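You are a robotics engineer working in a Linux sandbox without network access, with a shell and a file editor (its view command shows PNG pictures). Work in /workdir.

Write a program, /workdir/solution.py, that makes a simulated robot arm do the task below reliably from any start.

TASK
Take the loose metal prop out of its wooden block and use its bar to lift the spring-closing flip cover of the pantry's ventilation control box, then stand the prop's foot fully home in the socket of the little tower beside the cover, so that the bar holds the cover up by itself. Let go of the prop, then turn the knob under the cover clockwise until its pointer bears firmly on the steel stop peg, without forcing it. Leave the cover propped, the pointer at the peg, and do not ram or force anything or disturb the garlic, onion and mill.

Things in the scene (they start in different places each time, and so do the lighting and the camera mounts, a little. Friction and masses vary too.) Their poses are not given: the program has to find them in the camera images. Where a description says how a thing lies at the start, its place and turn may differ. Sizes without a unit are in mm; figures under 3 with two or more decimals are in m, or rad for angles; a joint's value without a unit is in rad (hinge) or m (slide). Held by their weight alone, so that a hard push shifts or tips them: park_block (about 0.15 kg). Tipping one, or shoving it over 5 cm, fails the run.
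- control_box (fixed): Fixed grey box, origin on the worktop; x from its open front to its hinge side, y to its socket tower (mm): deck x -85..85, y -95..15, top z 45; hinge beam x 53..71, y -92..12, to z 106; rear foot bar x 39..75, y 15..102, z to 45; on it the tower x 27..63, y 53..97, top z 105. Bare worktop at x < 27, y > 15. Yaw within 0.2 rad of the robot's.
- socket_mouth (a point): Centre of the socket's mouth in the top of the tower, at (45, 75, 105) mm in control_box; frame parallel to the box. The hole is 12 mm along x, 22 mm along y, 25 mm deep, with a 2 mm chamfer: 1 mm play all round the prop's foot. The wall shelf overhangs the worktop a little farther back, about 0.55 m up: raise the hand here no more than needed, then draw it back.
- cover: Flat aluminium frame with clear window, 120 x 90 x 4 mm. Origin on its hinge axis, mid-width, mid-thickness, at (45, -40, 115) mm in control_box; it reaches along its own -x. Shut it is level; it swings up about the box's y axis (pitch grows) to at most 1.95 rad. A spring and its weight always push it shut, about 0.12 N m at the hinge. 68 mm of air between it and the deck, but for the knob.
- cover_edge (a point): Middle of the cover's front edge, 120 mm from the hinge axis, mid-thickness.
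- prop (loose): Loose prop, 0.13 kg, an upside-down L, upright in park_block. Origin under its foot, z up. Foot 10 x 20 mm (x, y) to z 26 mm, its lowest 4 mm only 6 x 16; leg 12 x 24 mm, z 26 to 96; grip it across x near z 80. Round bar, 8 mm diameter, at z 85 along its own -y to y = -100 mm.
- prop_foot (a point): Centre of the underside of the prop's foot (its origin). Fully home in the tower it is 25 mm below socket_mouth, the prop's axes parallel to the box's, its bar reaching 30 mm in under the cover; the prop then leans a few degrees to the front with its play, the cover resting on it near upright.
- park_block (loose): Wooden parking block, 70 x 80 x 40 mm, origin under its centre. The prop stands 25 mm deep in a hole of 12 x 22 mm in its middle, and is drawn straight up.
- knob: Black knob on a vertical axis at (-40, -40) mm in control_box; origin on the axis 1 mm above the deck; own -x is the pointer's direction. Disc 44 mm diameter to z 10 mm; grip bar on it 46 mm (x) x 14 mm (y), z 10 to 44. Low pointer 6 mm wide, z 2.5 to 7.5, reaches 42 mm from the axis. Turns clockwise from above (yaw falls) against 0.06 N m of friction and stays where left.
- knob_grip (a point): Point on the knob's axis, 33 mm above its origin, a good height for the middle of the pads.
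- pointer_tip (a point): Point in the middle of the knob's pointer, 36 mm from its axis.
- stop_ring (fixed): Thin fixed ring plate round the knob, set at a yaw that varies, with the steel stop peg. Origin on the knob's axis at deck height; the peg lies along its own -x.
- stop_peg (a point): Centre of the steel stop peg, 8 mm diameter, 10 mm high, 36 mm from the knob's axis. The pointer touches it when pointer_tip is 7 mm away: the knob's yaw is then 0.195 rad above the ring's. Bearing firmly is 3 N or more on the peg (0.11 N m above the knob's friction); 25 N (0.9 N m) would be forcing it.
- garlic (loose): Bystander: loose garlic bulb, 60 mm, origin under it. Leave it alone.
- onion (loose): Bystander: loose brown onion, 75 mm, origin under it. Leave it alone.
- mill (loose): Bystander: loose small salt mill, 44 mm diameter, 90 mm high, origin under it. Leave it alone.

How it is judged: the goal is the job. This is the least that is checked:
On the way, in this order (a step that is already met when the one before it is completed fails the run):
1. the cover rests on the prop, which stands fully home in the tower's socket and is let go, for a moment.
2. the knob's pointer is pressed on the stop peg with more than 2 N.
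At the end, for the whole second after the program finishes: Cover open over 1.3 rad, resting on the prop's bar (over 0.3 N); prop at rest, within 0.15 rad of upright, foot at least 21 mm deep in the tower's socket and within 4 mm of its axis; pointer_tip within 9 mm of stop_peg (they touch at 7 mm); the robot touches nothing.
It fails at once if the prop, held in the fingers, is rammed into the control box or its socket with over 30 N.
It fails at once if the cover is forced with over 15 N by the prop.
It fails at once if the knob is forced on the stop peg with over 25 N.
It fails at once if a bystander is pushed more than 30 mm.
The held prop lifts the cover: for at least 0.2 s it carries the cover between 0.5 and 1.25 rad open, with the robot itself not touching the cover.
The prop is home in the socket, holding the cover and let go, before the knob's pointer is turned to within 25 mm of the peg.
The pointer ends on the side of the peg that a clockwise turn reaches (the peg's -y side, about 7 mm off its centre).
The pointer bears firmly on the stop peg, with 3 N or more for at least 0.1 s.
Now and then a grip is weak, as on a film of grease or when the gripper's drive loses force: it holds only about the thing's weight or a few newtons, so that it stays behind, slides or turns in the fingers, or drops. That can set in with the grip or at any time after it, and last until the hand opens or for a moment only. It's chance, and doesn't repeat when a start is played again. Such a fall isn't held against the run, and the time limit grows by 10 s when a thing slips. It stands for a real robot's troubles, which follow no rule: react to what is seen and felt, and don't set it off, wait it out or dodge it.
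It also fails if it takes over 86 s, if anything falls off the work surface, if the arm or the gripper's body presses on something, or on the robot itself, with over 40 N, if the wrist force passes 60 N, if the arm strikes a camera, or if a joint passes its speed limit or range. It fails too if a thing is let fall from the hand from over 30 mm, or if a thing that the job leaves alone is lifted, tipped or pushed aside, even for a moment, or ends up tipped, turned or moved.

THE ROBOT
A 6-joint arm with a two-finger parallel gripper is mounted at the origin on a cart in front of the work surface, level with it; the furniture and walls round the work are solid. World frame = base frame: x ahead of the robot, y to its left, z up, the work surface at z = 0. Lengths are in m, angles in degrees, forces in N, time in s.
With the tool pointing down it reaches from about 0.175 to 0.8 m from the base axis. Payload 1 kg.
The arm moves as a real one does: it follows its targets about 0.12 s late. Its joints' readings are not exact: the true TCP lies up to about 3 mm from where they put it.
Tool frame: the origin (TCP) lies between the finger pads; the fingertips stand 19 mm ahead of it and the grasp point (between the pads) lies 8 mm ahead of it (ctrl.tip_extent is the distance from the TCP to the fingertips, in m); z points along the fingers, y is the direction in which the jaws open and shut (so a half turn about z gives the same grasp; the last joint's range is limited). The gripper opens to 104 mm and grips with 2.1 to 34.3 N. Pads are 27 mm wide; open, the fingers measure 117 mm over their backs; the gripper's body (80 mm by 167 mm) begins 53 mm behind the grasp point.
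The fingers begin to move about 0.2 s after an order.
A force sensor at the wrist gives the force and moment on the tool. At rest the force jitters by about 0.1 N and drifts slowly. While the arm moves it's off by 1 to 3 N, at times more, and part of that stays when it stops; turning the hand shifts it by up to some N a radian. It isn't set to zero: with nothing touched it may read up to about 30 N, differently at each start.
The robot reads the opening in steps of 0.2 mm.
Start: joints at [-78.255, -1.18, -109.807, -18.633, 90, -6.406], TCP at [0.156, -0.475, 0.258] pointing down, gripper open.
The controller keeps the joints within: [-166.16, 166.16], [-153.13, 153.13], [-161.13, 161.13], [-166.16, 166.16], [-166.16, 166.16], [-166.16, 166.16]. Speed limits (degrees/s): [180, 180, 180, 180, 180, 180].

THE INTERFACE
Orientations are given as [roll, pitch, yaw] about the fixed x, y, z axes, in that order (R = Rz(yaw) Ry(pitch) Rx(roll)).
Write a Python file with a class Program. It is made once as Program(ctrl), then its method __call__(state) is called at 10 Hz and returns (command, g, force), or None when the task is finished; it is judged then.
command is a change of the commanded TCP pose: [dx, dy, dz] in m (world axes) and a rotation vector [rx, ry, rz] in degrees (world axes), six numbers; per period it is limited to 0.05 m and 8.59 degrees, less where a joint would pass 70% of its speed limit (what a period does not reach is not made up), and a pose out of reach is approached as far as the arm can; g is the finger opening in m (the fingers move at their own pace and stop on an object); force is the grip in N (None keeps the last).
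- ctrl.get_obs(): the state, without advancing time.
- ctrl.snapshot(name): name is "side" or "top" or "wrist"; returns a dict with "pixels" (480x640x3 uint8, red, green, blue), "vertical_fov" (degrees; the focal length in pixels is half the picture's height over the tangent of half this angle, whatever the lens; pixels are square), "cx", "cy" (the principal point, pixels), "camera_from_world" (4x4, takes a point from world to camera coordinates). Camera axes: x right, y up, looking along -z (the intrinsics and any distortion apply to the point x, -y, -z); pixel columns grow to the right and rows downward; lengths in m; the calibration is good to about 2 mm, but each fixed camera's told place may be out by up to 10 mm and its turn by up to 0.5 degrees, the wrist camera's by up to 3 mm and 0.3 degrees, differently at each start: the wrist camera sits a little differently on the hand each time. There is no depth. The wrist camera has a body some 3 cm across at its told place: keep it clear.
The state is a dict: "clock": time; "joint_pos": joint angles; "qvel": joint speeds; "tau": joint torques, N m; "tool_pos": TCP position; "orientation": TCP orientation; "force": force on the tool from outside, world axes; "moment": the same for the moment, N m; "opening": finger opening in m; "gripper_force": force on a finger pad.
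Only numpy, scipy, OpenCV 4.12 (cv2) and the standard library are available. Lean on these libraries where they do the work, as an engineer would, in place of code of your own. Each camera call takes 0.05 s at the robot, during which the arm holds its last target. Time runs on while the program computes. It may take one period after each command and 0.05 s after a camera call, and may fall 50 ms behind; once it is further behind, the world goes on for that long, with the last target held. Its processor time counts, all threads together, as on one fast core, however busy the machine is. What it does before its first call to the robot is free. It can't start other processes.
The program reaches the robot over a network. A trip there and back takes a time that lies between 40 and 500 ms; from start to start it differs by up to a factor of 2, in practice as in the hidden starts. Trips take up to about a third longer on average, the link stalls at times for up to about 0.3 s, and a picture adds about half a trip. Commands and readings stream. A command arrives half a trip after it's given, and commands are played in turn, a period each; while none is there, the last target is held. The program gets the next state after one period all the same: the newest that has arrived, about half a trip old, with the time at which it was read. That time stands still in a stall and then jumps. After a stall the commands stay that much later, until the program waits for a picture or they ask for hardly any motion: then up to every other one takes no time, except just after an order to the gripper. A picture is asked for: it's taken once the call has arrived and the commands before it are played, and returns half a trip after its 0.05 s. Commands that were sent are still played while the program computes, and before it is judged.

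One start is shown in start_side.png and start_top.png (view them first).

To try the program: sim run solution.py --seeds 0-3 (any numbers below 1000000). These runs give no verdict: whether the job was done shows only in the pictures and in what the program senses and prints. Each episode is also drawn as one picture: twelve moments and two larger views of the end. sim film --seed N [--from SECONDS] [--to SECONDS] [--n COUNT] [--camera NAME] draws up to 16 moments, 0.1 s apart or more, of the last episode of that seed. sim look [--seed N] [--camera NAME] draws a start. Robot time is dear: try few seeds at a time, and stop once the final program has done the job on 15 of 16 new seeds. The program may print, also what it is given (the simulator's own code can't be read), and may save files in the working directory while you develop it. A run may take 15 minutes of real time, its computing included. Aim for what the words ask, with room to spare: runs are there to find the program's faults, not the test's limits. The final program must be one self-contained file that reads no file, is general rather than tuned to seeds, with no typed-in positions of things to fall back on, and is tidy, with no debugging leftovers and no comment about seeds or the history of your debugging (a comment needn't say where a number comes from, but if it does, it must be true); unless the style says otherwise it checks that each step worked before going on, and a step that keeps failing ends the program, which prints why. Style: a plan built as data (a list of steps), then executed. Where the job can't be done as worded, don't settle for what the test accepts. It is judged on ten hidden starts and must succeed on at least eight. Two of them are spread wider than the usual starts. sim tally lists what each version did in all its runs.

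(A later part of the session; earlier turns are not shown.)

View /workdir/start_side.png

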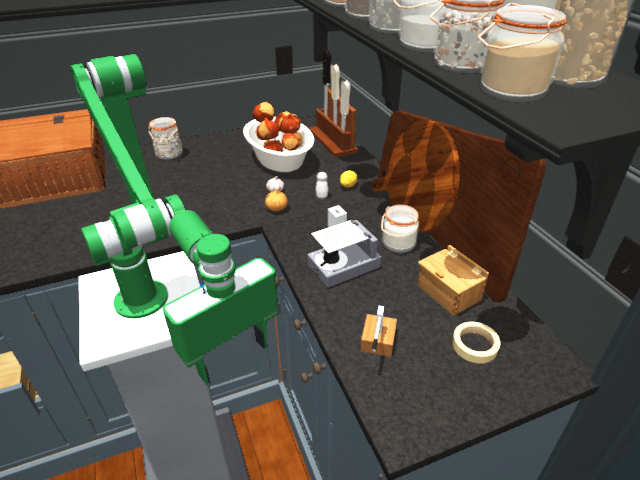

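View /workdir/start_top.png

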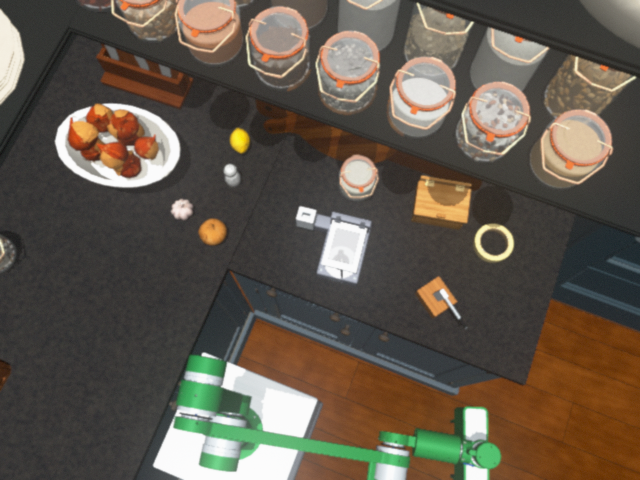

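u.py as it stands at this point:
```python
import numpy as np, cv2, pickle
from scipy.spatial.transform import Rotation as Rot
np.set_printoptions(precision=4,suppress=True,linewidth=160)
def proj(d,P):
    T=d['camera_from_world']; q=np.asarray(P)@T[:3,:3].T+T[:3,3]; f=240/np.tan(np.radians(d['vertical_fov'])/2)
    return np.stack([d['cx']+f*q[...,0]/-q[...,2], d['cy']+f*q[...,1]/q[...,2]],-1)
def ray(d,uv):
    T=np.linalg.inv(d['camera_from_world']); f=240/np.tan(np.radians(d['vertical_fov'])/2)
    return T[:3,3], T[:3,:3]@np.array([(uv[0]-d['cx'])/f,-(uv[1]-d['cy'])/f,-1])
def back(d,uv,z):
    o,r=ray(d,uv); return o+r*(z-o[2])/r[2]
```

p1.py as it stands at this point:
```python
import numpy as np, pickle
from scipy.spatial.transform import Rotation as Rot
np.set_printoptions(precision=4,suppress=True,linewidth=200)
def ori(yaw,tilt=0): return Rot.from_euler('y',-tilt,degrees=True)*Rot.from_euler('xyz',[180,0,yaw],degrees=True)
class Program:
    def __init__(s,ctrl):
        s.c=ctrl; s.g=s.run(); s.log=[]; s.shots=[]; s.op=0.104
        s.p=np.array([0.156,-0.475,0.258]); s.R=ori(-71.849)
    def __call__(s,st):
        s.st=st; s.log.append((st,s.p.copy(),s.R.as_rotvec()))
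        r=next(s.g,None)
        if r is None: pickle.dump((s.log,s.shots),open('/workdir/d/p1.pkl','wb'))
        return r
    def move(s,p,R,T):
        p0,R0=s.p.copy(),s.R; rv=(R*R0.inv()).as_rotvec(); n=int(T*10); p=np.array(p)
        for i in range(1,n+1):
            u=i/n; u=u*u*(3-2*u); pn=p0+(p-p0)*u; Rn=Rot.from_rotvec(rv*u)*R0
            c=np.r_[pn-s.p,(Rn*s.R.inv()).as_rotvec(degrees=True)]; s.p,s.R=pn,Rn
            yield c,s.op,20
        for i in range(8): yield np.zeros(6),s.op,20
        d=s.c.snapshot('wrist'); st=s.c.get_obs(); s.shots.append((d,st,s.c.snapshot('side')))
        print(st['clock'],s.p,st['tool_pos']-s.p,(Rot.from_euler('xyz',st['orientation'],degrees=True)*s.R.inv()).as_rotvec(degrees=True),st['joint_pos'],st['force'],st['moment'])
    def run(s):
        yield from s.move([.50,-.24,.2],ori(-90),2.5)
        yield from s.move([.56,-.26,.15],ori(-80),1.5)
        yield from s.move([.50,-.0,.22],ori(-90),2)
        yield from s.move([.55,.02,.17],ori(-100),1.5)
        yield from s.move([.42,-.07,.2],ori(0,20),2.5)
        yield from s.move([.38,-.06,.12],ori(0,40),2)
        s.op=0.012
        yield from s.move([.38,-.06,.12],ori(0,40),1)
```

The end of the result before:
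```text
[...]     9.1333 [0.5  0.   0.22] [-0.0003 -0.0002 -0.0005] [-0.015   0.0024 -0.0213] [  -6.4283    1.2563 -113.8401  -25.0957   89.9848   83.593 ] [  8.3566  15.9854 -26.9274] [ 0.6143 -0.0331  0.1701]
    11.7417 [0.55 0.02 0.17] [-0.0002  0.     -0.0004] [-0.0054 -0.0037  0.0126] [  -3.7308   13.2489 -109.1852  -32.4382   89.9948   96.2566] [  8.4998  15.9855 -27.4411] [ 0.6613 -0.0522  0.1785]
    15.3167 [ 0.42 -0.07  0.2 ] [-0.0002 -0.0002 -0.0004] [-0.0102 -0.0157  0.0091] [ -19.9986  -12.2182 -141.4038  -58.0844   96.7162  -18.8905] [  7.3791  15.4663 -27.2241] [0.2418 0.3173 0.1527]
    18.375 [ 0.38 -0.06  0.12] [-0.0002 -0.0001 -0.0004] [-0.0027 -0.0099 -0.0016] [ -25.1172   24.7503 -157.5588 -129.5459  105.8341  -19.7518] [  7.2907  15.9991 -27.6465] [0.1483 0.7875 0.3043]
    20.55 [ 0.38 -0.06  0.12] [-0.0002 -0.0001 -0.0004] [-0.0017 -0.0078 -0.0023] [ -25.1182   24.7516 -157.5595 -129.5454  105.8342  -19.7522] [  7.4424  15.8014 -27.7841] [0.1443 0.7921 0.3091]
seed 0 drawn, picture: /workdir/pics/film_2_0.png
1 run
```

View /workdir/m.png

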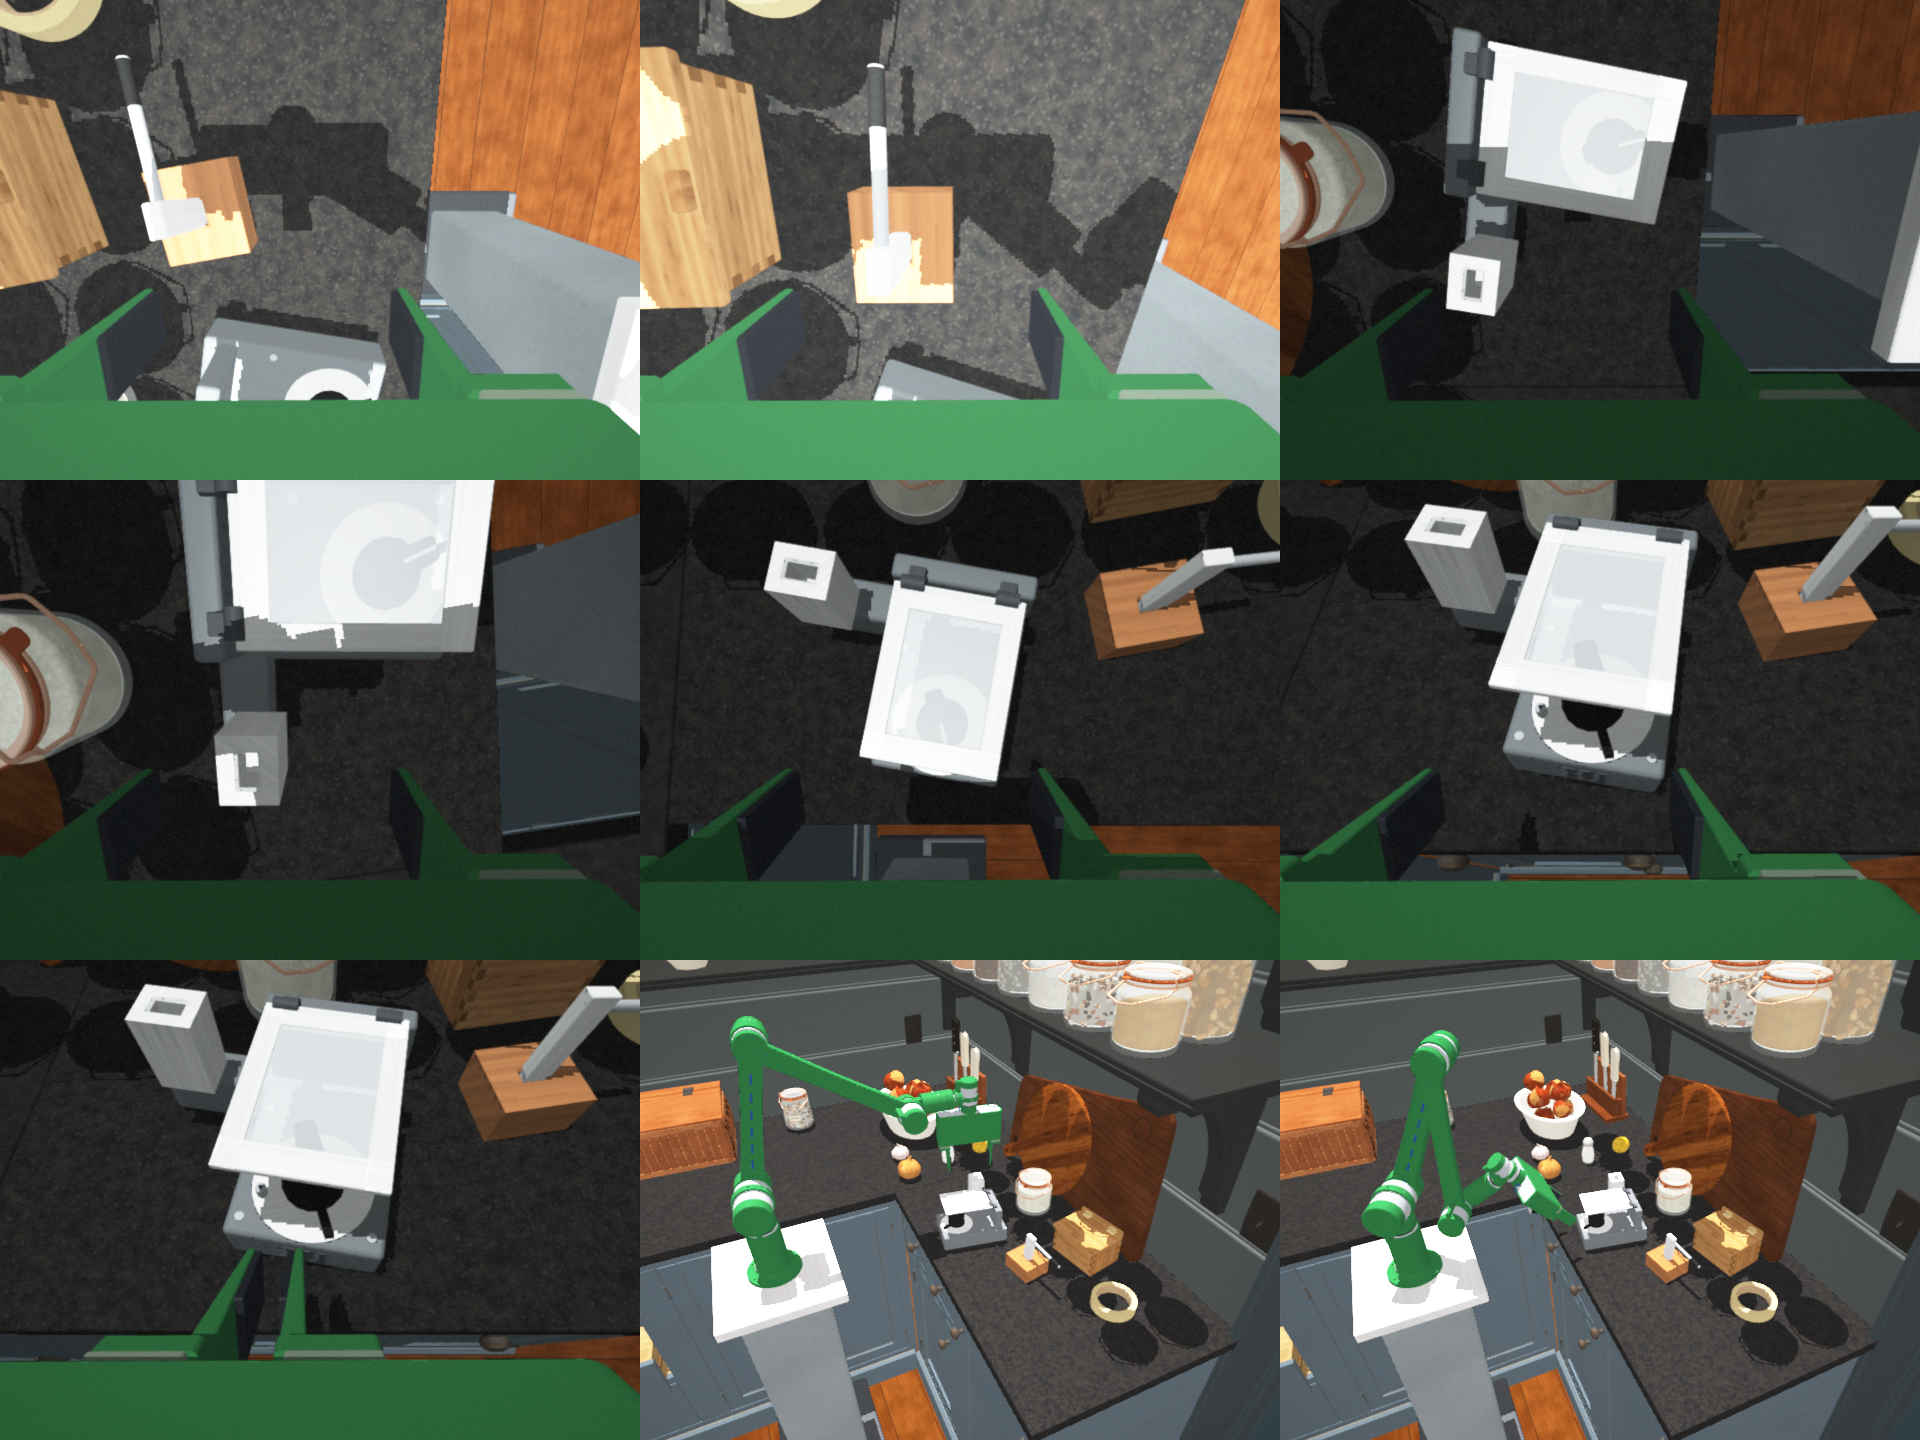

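```bash
cd /workdir; python3 -c "
from u import *
l,s=pickle.load(open('d/p1.pkl','rb'))
def z(i,x,y,w=200,h=260,k=3): return cv2.resize(s[i][0]['pixels'][y:y+h,x:x+w,::-1],None,fx=k,fy=k,interpolation=cv2.INTER_CUBIC)
cv2.imwrite('m.png',np.vstack([np.hstack([z(0,90,40),z(1,160,50),z(2,140,70)]),np.hstack([z(4,100,30),z(5,440,0),z(5,210,90)])]))
# PoE fit
from scipy.optimize import least_squares
Q=np.radians([x[0]['joint_pos'] for x in l]);P=np.array([x[0]['tool_pos'] for x in l]);R=Rot.from_euler('xyz',[x[0]['orientation'] for x in l],degrees=True)
import itertools
def chain(q,sg):
    Rs=[];r=Rot.identity(len(q))
    for a,k,i in zip('zyyy'+sg[0]+sg[1],(1,)+sg[2:],range(6)):
        r=r*Rot.from_euler(a,k*q[:,i]);Rs.append(r)
    return Rs
best=[]
for sg in itertools.product('xz','xyz',*[(1,-1)]*5):
    E=chain(Q,sg)[-1].inv()*R; best.append(((E*E.mean().inv()).magnitude().max(),sg,E.mean().as_matrix()))
best.sort(key=lambda b:b[0]);print(best[:3])
Rs=chain(Q,best[0][1]);A=np.concatenate([r.as_matrix() for r in Rs],2).reshape(-1,18)
x=np.linalg.lstsq(A,P.ravel(),rcond=1e-6)[0];print(x.reshape(6,3),abs(A@x-P.ravel()).max())
for x in l[:45:2]: print(x[0]['clock'],x[1],x[0]['tool_pos'],x[0]['force'],x[0]['moment'])
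for x in l[-20:]: print(x[0]['clock'],x[0]['opening'])
"
```

View /workdir/m.png

```text
[(np.float64(1.2863743655007717e-15), ('z', 'y', 1, -1, 1, 1, -1), array([[ 0., -1.,  0.],
       [-0., -0., -1.],
       [ 1.,  0., -0.]])), (np.float64(0.3008936117204285), ('x', 'x', 1, -1, 1, -1, 1), array([[-0.0289,  0.0578,  0.9979],
       [-0.9976,  0.0607, -0.0324],
       [-0.0624, -0.9965,  0.0559]])), (np.float64(0.3014271169835277), ('x', 'x', 1, -1, 1, 1, 1), array([[-0.0182,  0.0613,  0.998 ],
       [ 0.998 ,  0.0621,  0.0144],
       [-0.0611,  0.9962, -0.0623]]))]
[[ 0.      0.0139  0.208 ]
 [-0.      0.0139  0.3523]
 [-0.      0.0139  0.3626]
 [ 0.      0.0139  0.0802]
 [ 0.     -0.0934  0.0802]
 [-0.     -0.0934  0.    ]] 6.661338147750939e-16
0.0 [ 0.156 -0.475  0.258] [ 0.1554 -0.4731  0.2541] [  8.386   16.1558 -27.0634] [ 0.5287 -0.0267  0.1485]
0.1667 [ 0.1623 -0.4707  0.2569] [ 0.1555 -0.4733  0.2543] [  8.3976  16.3506 -26.4311] [ 0.5207 -0.0229  0.1538]
0.375 [ 0.1796 -0.4589  0.254 ] [ 0.1639 -0.469   0.2551] [  7.3749  17.2722 -25.5096] [ 0.5483 -0.0167  0.1476]
0.575 [ 0.2059 -0.4409  0.2496] [ 0.18   -0.4585  0.2531] [  7.0024  17.3184 -28.3443] [ 0.5427 -0.0073  0.16  ]
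0.775 [ 0.2391 -0.4182  0.244 ] [ 0.206  -0.4408  0.2488] [  6.4282  16.3966 -25.8611] [ 0.5482 -0.0001  0.1571]
0.975 [ 0.2771 -0.3923  0.2376] [ 0.2391 -0.4183  0.2432] [  6.5957  15.4951 -27.519 ] [ 0.5559 -0.0242  0.1561]
1.175 [ 0.3177 -0.3645  0.2307] [ 0.2769 -0.3926  0.238 ] [  8.5444  15.101  -26.7932] [ 0.5689 -0.0241  0.1675]
1.375 [ 0.3588 -0.3365  0.2238] [ 0.3172 -0.3649  0.2313] [  8.2037  17.8685 -28.3898] [ 0.5693 -0.0165  0.1653]
1.575 [ 0.3984 -0.3094  0.2171] [ 0.3577 -0.3358  0.2227] [  7.6663  16.6163 -27.09  ] [ 0.579  -0.026   0.1633]
1.7583 [ 0.4342 -0.285   0.2111] [ 0.3947 -0.3098  0.2167] [  8.0619  16.9059 -28.2423] [ 0.6044 -0.0287  0.1643]
1.975 [ 0.4642 -0.2644  0.206 ] [ 0.4335 -0.2829  0.2102] [  8.546   15.0974 -26.9473] [ 0.613  -0.0406  0.1658]
2.175 [ 0.4863 -0.2493  0.2023] [ 0.4634 -0.2621  0.2051] [  7.2535  16.2727 -26.971 ] [ 0.6144 -0.0381  0.1649]
2.3667 [ 0.4984 -0.2411  0.2003] [ 0.4846 -0.2473  0.2016] [  7.859   16.2327 -27.6614] [ 0.6141 -0.03    0.1652]
2.575 [ 0.5  -0.24  0.2 ] [ 0.4973 -0.2404  0.1998] [  8.5091  15.9767 -26.7251] [ 0.6166 -0.0486  0.1707]
2.7667 [ 0.5  -0.24  0.2 ] [ 0.4993 -0.2403  0.1995] [  9.054   16.8717 -27.6303] [ 0.6329 -0.039   0.1763]
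2.975 [ 0.5  -0.24  0.2 ] [ 0.4995 -0.2406  0.1995] [  8.5095  15.9334 -27.0387] [ 0.6244 -0.0354  0.1766]
3.1667 [ 0.5  -0.24  0.2 ] [ 0.4996 -0.2404  0.1995] [  8.5503  16.1297 -27.4879] [ 0.6176 -0.0508  0.1725]
3.7 [ 0.5008 -0.2403  0.1994] [ 0.4997 -0.2402  0.1995] [  8.3791  16.181  -27.1283] [ 0.6245 -0.0287  0.173 ]
3.8917 [ 0.5062 -0.2421  0.1948] [ 0.5014 -0.2407  0.1983] [  8.6212  16.1566 -27.407 ] [ 0.621  -0.0311  0.1694]
4.1 [ 0.5156 -0.2452  0.187 ] [ 0.5077 -0.2428  0.193 ] [  8.6418  15.5689 -26.9618] [ 0.6133 -0.0212  0.1696]
4.3 [ 0.527  -0.249   0.1775] [ 0.5173 -0.246   0.1849] [  8.7794  15.7974 -26.7454] [ 0.604  -0.0237  0.1697]
4.5 [ 0.5389 -0.253   0.1676] [ 0.5289 -0.2499  0.1753] [  8.5264  16.0757 -27.5062] [ 0.5883 -0.0183  0.1612]
4.7 [ 0.5495 -0.2565  0.1588] [ 0.5405 -0.2537  0.1656] [  8.0814  15.2635 -26.5315] [ 0.5949 -0.0345  0.1684]
18.15 0.103812
18.25 0.103812
18.6917 0.103812
18.8 0.103812
18.8917 0.100532
19.0 0.074948
19.0917 0.0492
19.2 0.019844
19.3 0.012956
19.3917 0.012136000000000001
19.5 0.011972
19.5917 0.011972
19.7 0.011972
19.8 0.011972
19.9 0.011972
20.0 0.011972
20.0917 0.011972
20.2 0.011972
20.3 0.011972
20.4 0.011972
```

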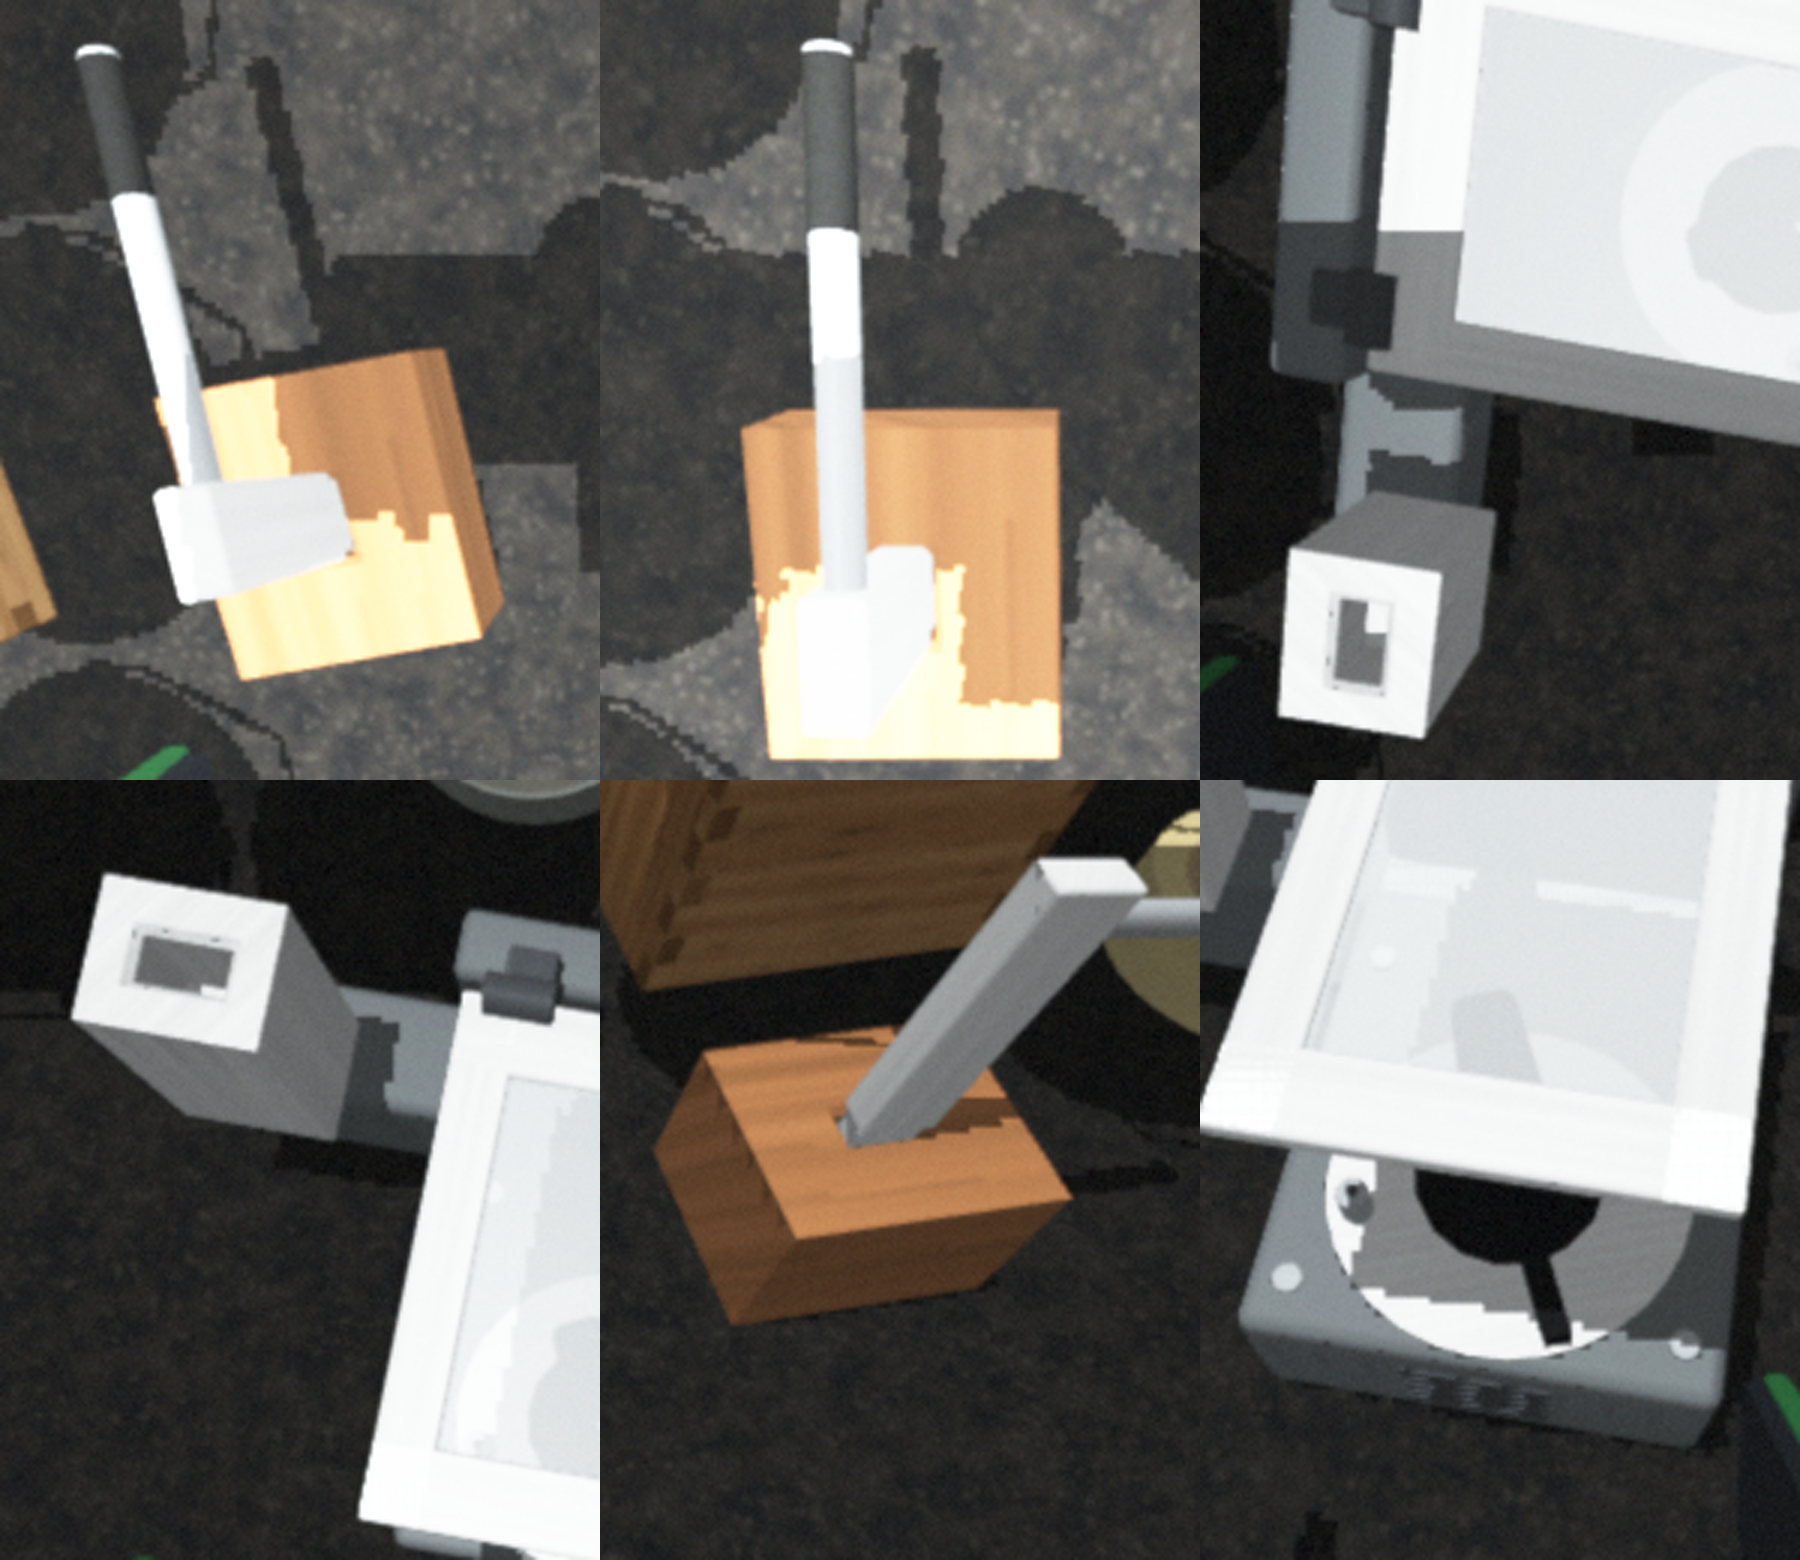

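```bash
cd /workdir; cat > p2.py <<'E'
exec(open('/workdir/p1.py').read().replace("open('/workdir/d/p1.pkl','wb')","open('/workdir/d/p2_%d.pkl'%len(glob.glob('/workdir/d/p2_*')),'wb')"))
import glob
def run(s):
    s.shots.append((s.c.snapshot('wrist'),s.c.get_obs(),s.c.snapshot('top')))
    yield from s.move([.50,-.22,.2],ori(-90),2)
    yield from s.move([.50,.02,.22],ori(-90),1.5)
    yield from s.move([.39,-.05,.15],ori(0,30),2)
Program.run=run
E
sim run p2.py --seeds 1-5 | grep -v '^    '; ls d
python3 -c "
from u import *
import glob
rows=[]
for f in sorted(glob.glob('d/p2_*')):
    l,s=pickle.load(open(f,'rb'))
    for d,st,_ in s:
        T=np.eye(4);T[:3,:3]=Rot.from_euler('xyz',st['orientation'],degrees=True).as_matrix();T[:3,3]=st['tool_pos']
        C=np.linalg.inv(T)@np.linalg.inv(d['camera_from_world']);print(C[:3,3],Rot.from_matrix(C[:3,:3]).as_euler('xyz',degrees=True),d['vertical_fov'],d['cx'],d['cy'])
    print(np.diff([x[0]['clock'] for x in l]).max())
    rows.append(np.hstack([x[0]['pixels'][...,::-1] for x in s[1:]]))
cv2.imwrite('m.png',np.vstack(rows))"
```

View /workdir/m.png

```text
seed 1: ran (10.16 s)
  peaks (forces smoothed over 0.04 s; joint_speed as a share of its limit): {'wrist_N': 0.99, 'joint_speed': 0.44}
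  printed:
seed 2: ran (10.27 s)
  peaks (forces smoothed over 0.04 s; joint_speed as a share of its limit): {'wrist_N': 0.99, 'joint_speed': 0.44}
  printed:
seed 3: ran (10.26 s)
  peaks (forces smoothed over 0.04 s; joint_speed as a share of its limit): {'wrist_N': 1.02, 'joint_speed': 0.44}
  printed:
seed 4: ran (10.17 s)
  peaks (forces smoothed over 0.04 s; joint_speed as a share of its limit): {'wrist_N': 2.22, 'joint_speed': 0.44}
  printed:
seed 5: ran (10.37 s)
  peaks (forces smoothed over 0.04 s; joint_speed as a share of its limit): {'wrist_N': 0.98, 'joint_speed': 0.44}
  printed:
seed 1 drawn, picture: /workdir/pics/film_7_1.png
seed 2 drawn, picture: /workdir/pics/film_7_2.png
seed 3 drawn, picture: /workdir/pics/film_7_3.png
seed 4 drawn, picture: /workdir/pics/film_7_4.png
seed 5 drawn, picture: /workdir/pics/film_7_5.png
5 run
p0.pkl
p1.pkl
p2_0.pkl
p2_1.pkl
p2_2.pkl
p2_3.pkl
p2_4.pkl
[ 0.0715  0.0206 -0.1283] [164.3702   0.003   89.9362] 68.90661918038369 320.7964327531008 246.23753126469805
[ 0.0715  0.0206 -0.1282] [164.3598   0.0039  89.9408] 68.90661918038369 320.7964327531008 246.23753126469805
[ 0.0715  0.0206 -0.1282] [164.3632   0.0024  89.9365] 68.90661918038369 320.7964327531008 246.23753126469805
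[ 0.0715  0.0206 -0.1282] [164.3574   0.0043  89.9356] 68.90661918038369 320.7964327531008 246.23753126469805
0.35000000000000053
[ 0.0715  0.0206 -0.1284] [164.3773   0.0035  89.9357] 68.90661918038369 320.7964327531008 246.23753126469805
[ 0.0715  0.0206 -0.1282] [164.3598   0.0054  89.941 ] 68.90661918038369 320.7964327531008 246.23753126469805
[ 0.0715  0.0206 -0.1282] [164.3608   0.0024  89.9358] 68.90661918038369 320.7964327531008 246.23753126469805
[ 0.0715  0.0206 -0.1282] [164.3579   0.0029  89.9317] 68.90661918038369 320.7964327531008 246.23753126469805
0.425
[ 0.0715  0.0206 -0.1283] [164.3645   0.002   89.9354] 68.90661918038369 320.7964327531008 246.23753126469805
[ 0.0715  0.0206 -0.1282] [164.3604   0.0044  89.9415] 68.90661918038369 320.7964327531008 246.23753126469805
[ 0.0715  0.0206 -0.1282] [164.3611   0.0014  89.9367] 68.90661918038369 320.7964327531008 246.23753126469805
[ 0.0715  0.0206 -0.1282] [164.3573   0.0044  89.9319] 68.90661918038369 320.7964327531008 246.23753126469805
0.35829999999999984
[ 0.0715  0.0206 -0.1282] [164.3575   0.0014  89.9359] 68.90661918038369 320.7964327531008 246.23753126469805
[ 0.0715  0.0206 -0.1282] [164.3614   0.0032  89.9416] 68.90661918038369 320.7964327531008 246.23753126469805
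[ 0.0715  0.0206 -0.1282] [164.3678   0.0002  89.9424] 68.90661918038369 320.7964327531008 246.23753126469805
[ 0.0715  0.0207 -0.1282] [164.358    0.0055  89.9367] 68.90661918038369 320.7964327531008 246.23753126469805
0.34170000000000034
[ 0.0715  0.0206 -0.1283] [164.363    0.0013  89.9359] 68.90661918038369 320.7964327531008 246.23753126469805
[ 0.0715  0.0206 -0.1282] [164.3601   0.0054  89.9411] 68.90661918038369 320.7964327531008 246.23753126469805
[ 0.0715  0.0206 -0.1282] [164.3619   0.0027  89.9357] 68.90661918038369 320.7964327531008 246.23753126469805
[ 0.0715  0.0207 -0.1282] [164.3574   0.004   89.9354] 68.90661918038369 320.7964327531008 246.23753126469805
0.4833
```

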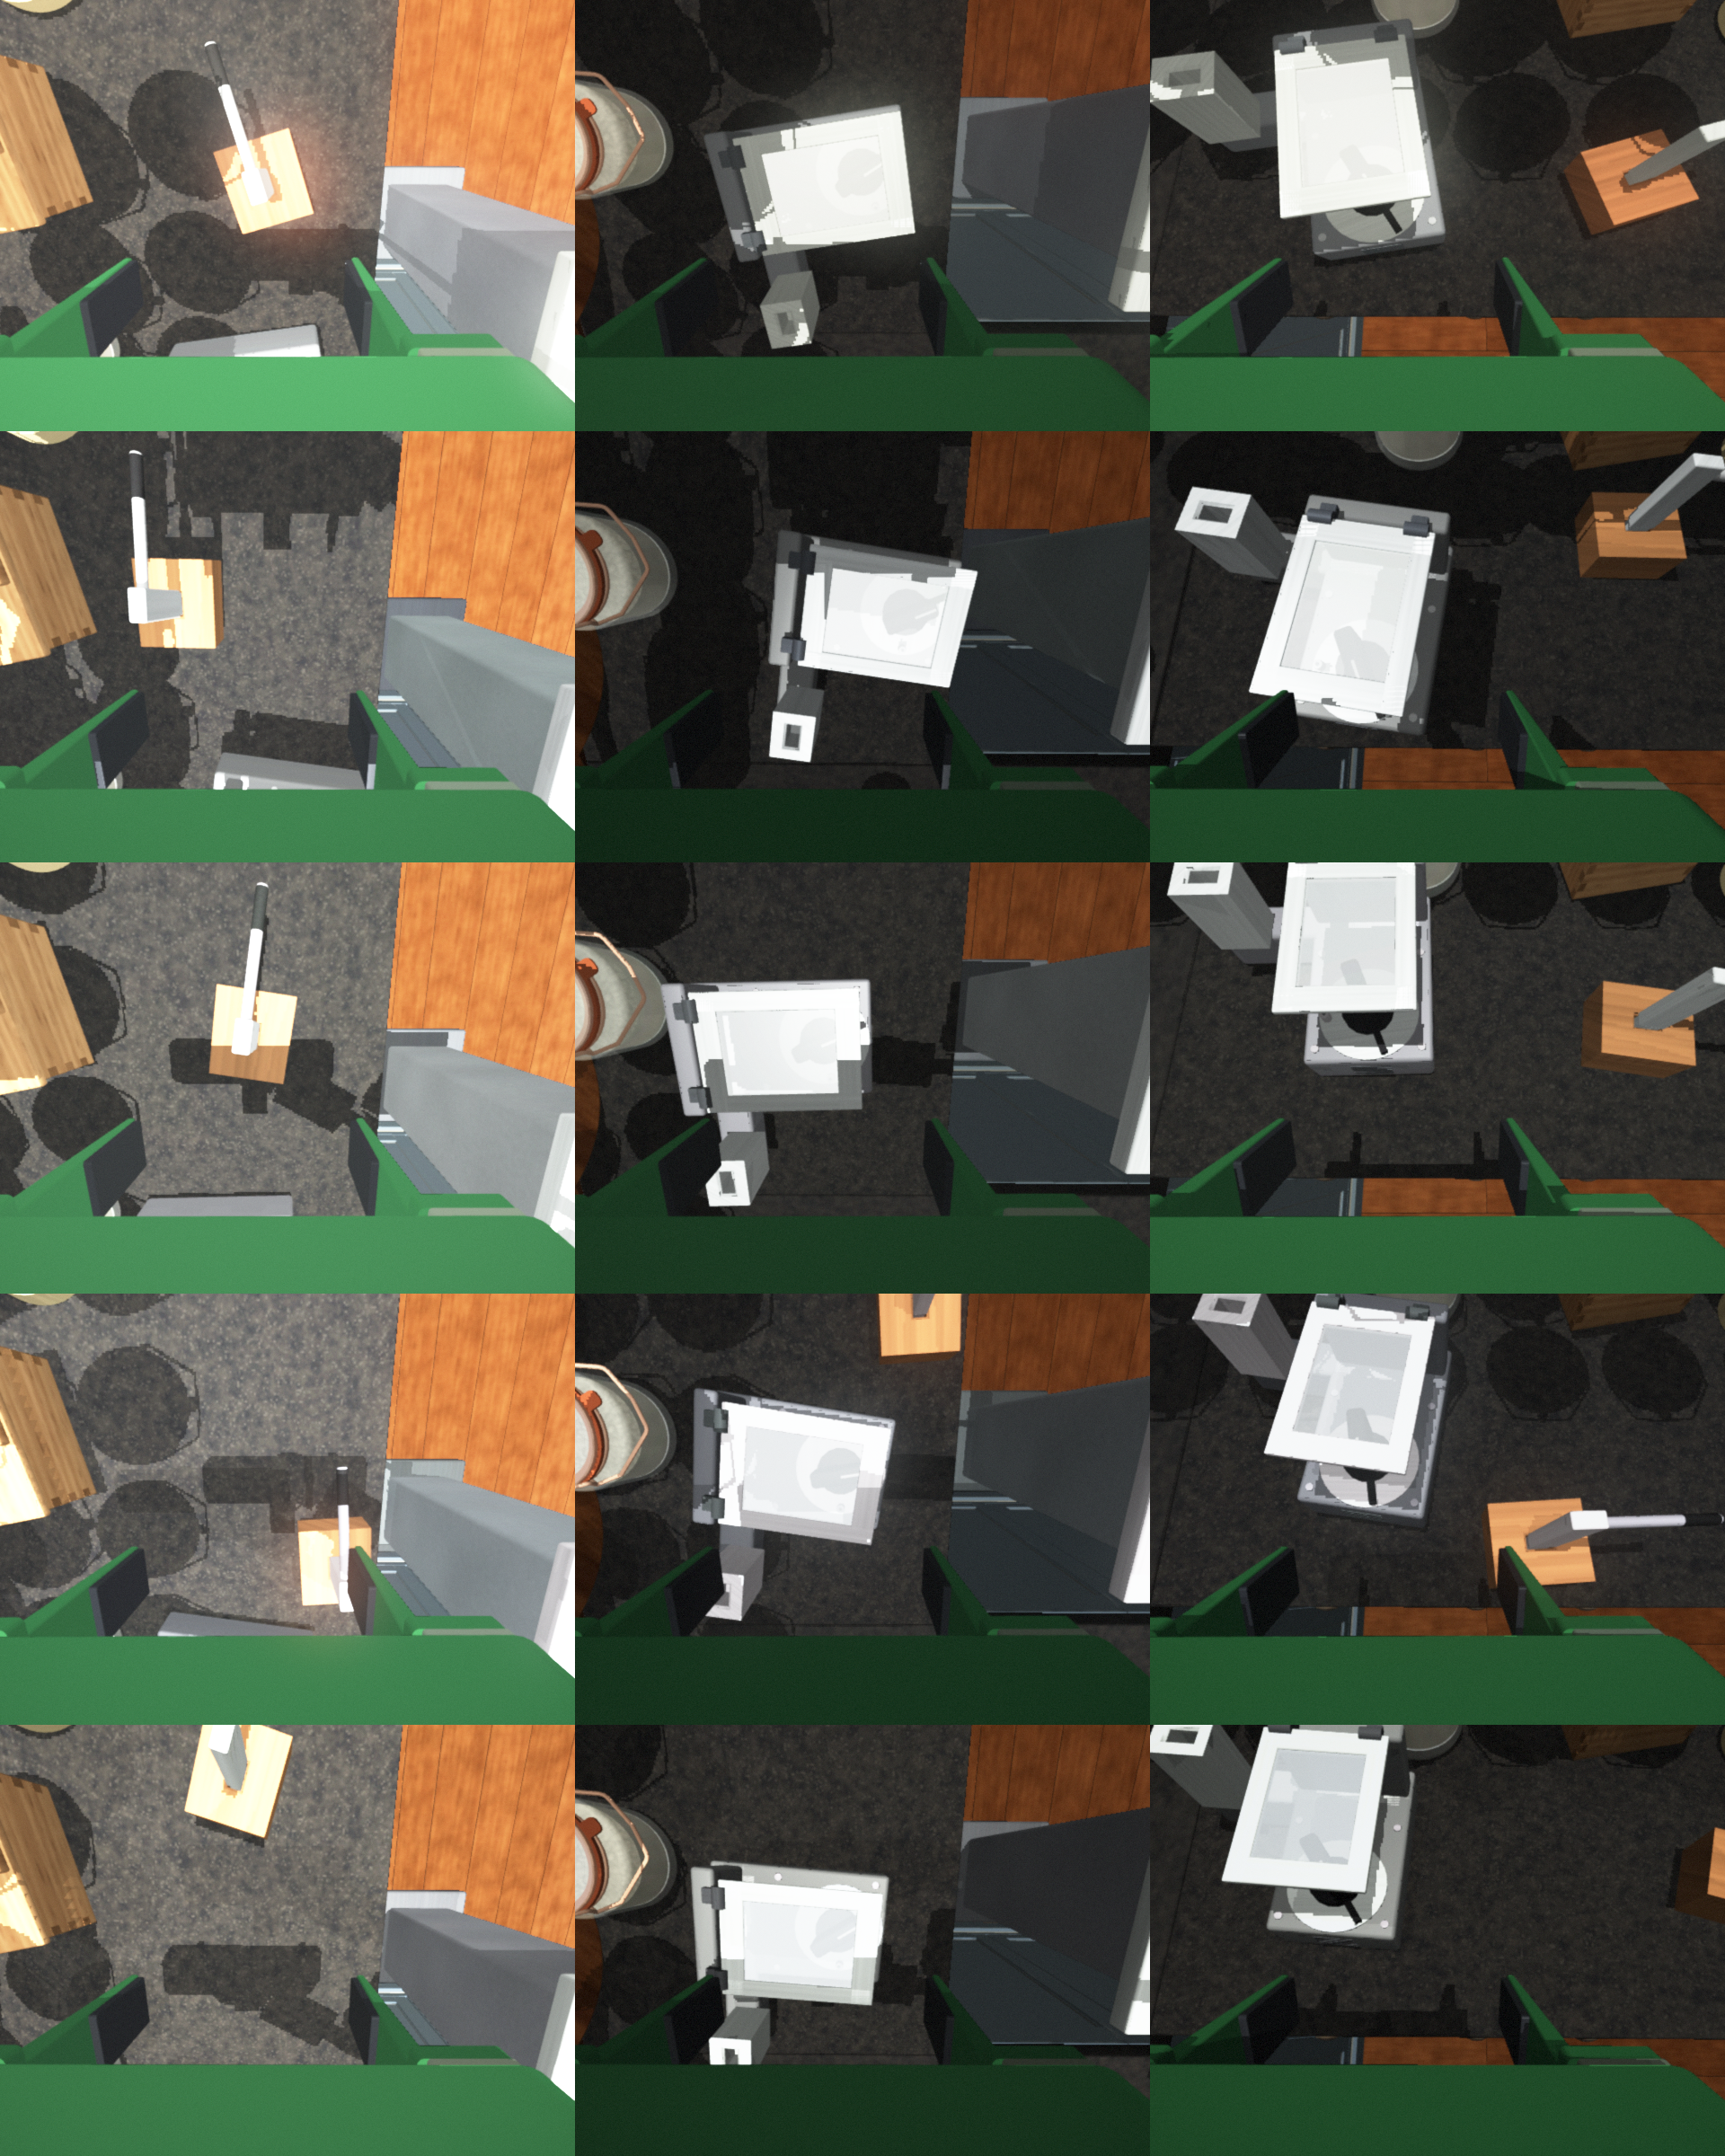

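```bash
cd /workdir; python3 -c "
from u import *
import glob
rows=[]
S=[pickle.load(open(f,'rb'))[1][1] for f in sorted(glob.glob('d/p2_*'))][:3]+[pickle.load(open('d/p1.pkl','rb'))[1][6]]
for d,st,_ in S:
    R=Rot.from_euler('xyz',st['orientation'],degrees=True).as_matrix();p=st['tool_pos']
    im=cv2.resize(d['pixels'][270:420,60:480,::-1],None,fx=4,fy=4,interpolation=cv2.INTER_CUBIC)
    im=(255*(im/255)**.6).astype('u1')
    for sg in (-1,1):
        y=sg*st['opening']/2
        q=(proj(d,np.array([[.0135,y,-.02],[.0135,y,.019],[-.0135,y,.019],[-.0135,y,-.02]])@R.T+p)+.5-[60,270])*4-.5
        cv2.polylines(im,[q.round().astype('i4')],False,(0,0,255),1)
    rows.append(im)
cv2.imwrite('m.png',np.vstack(rows))"
```

View /workdir/m.png

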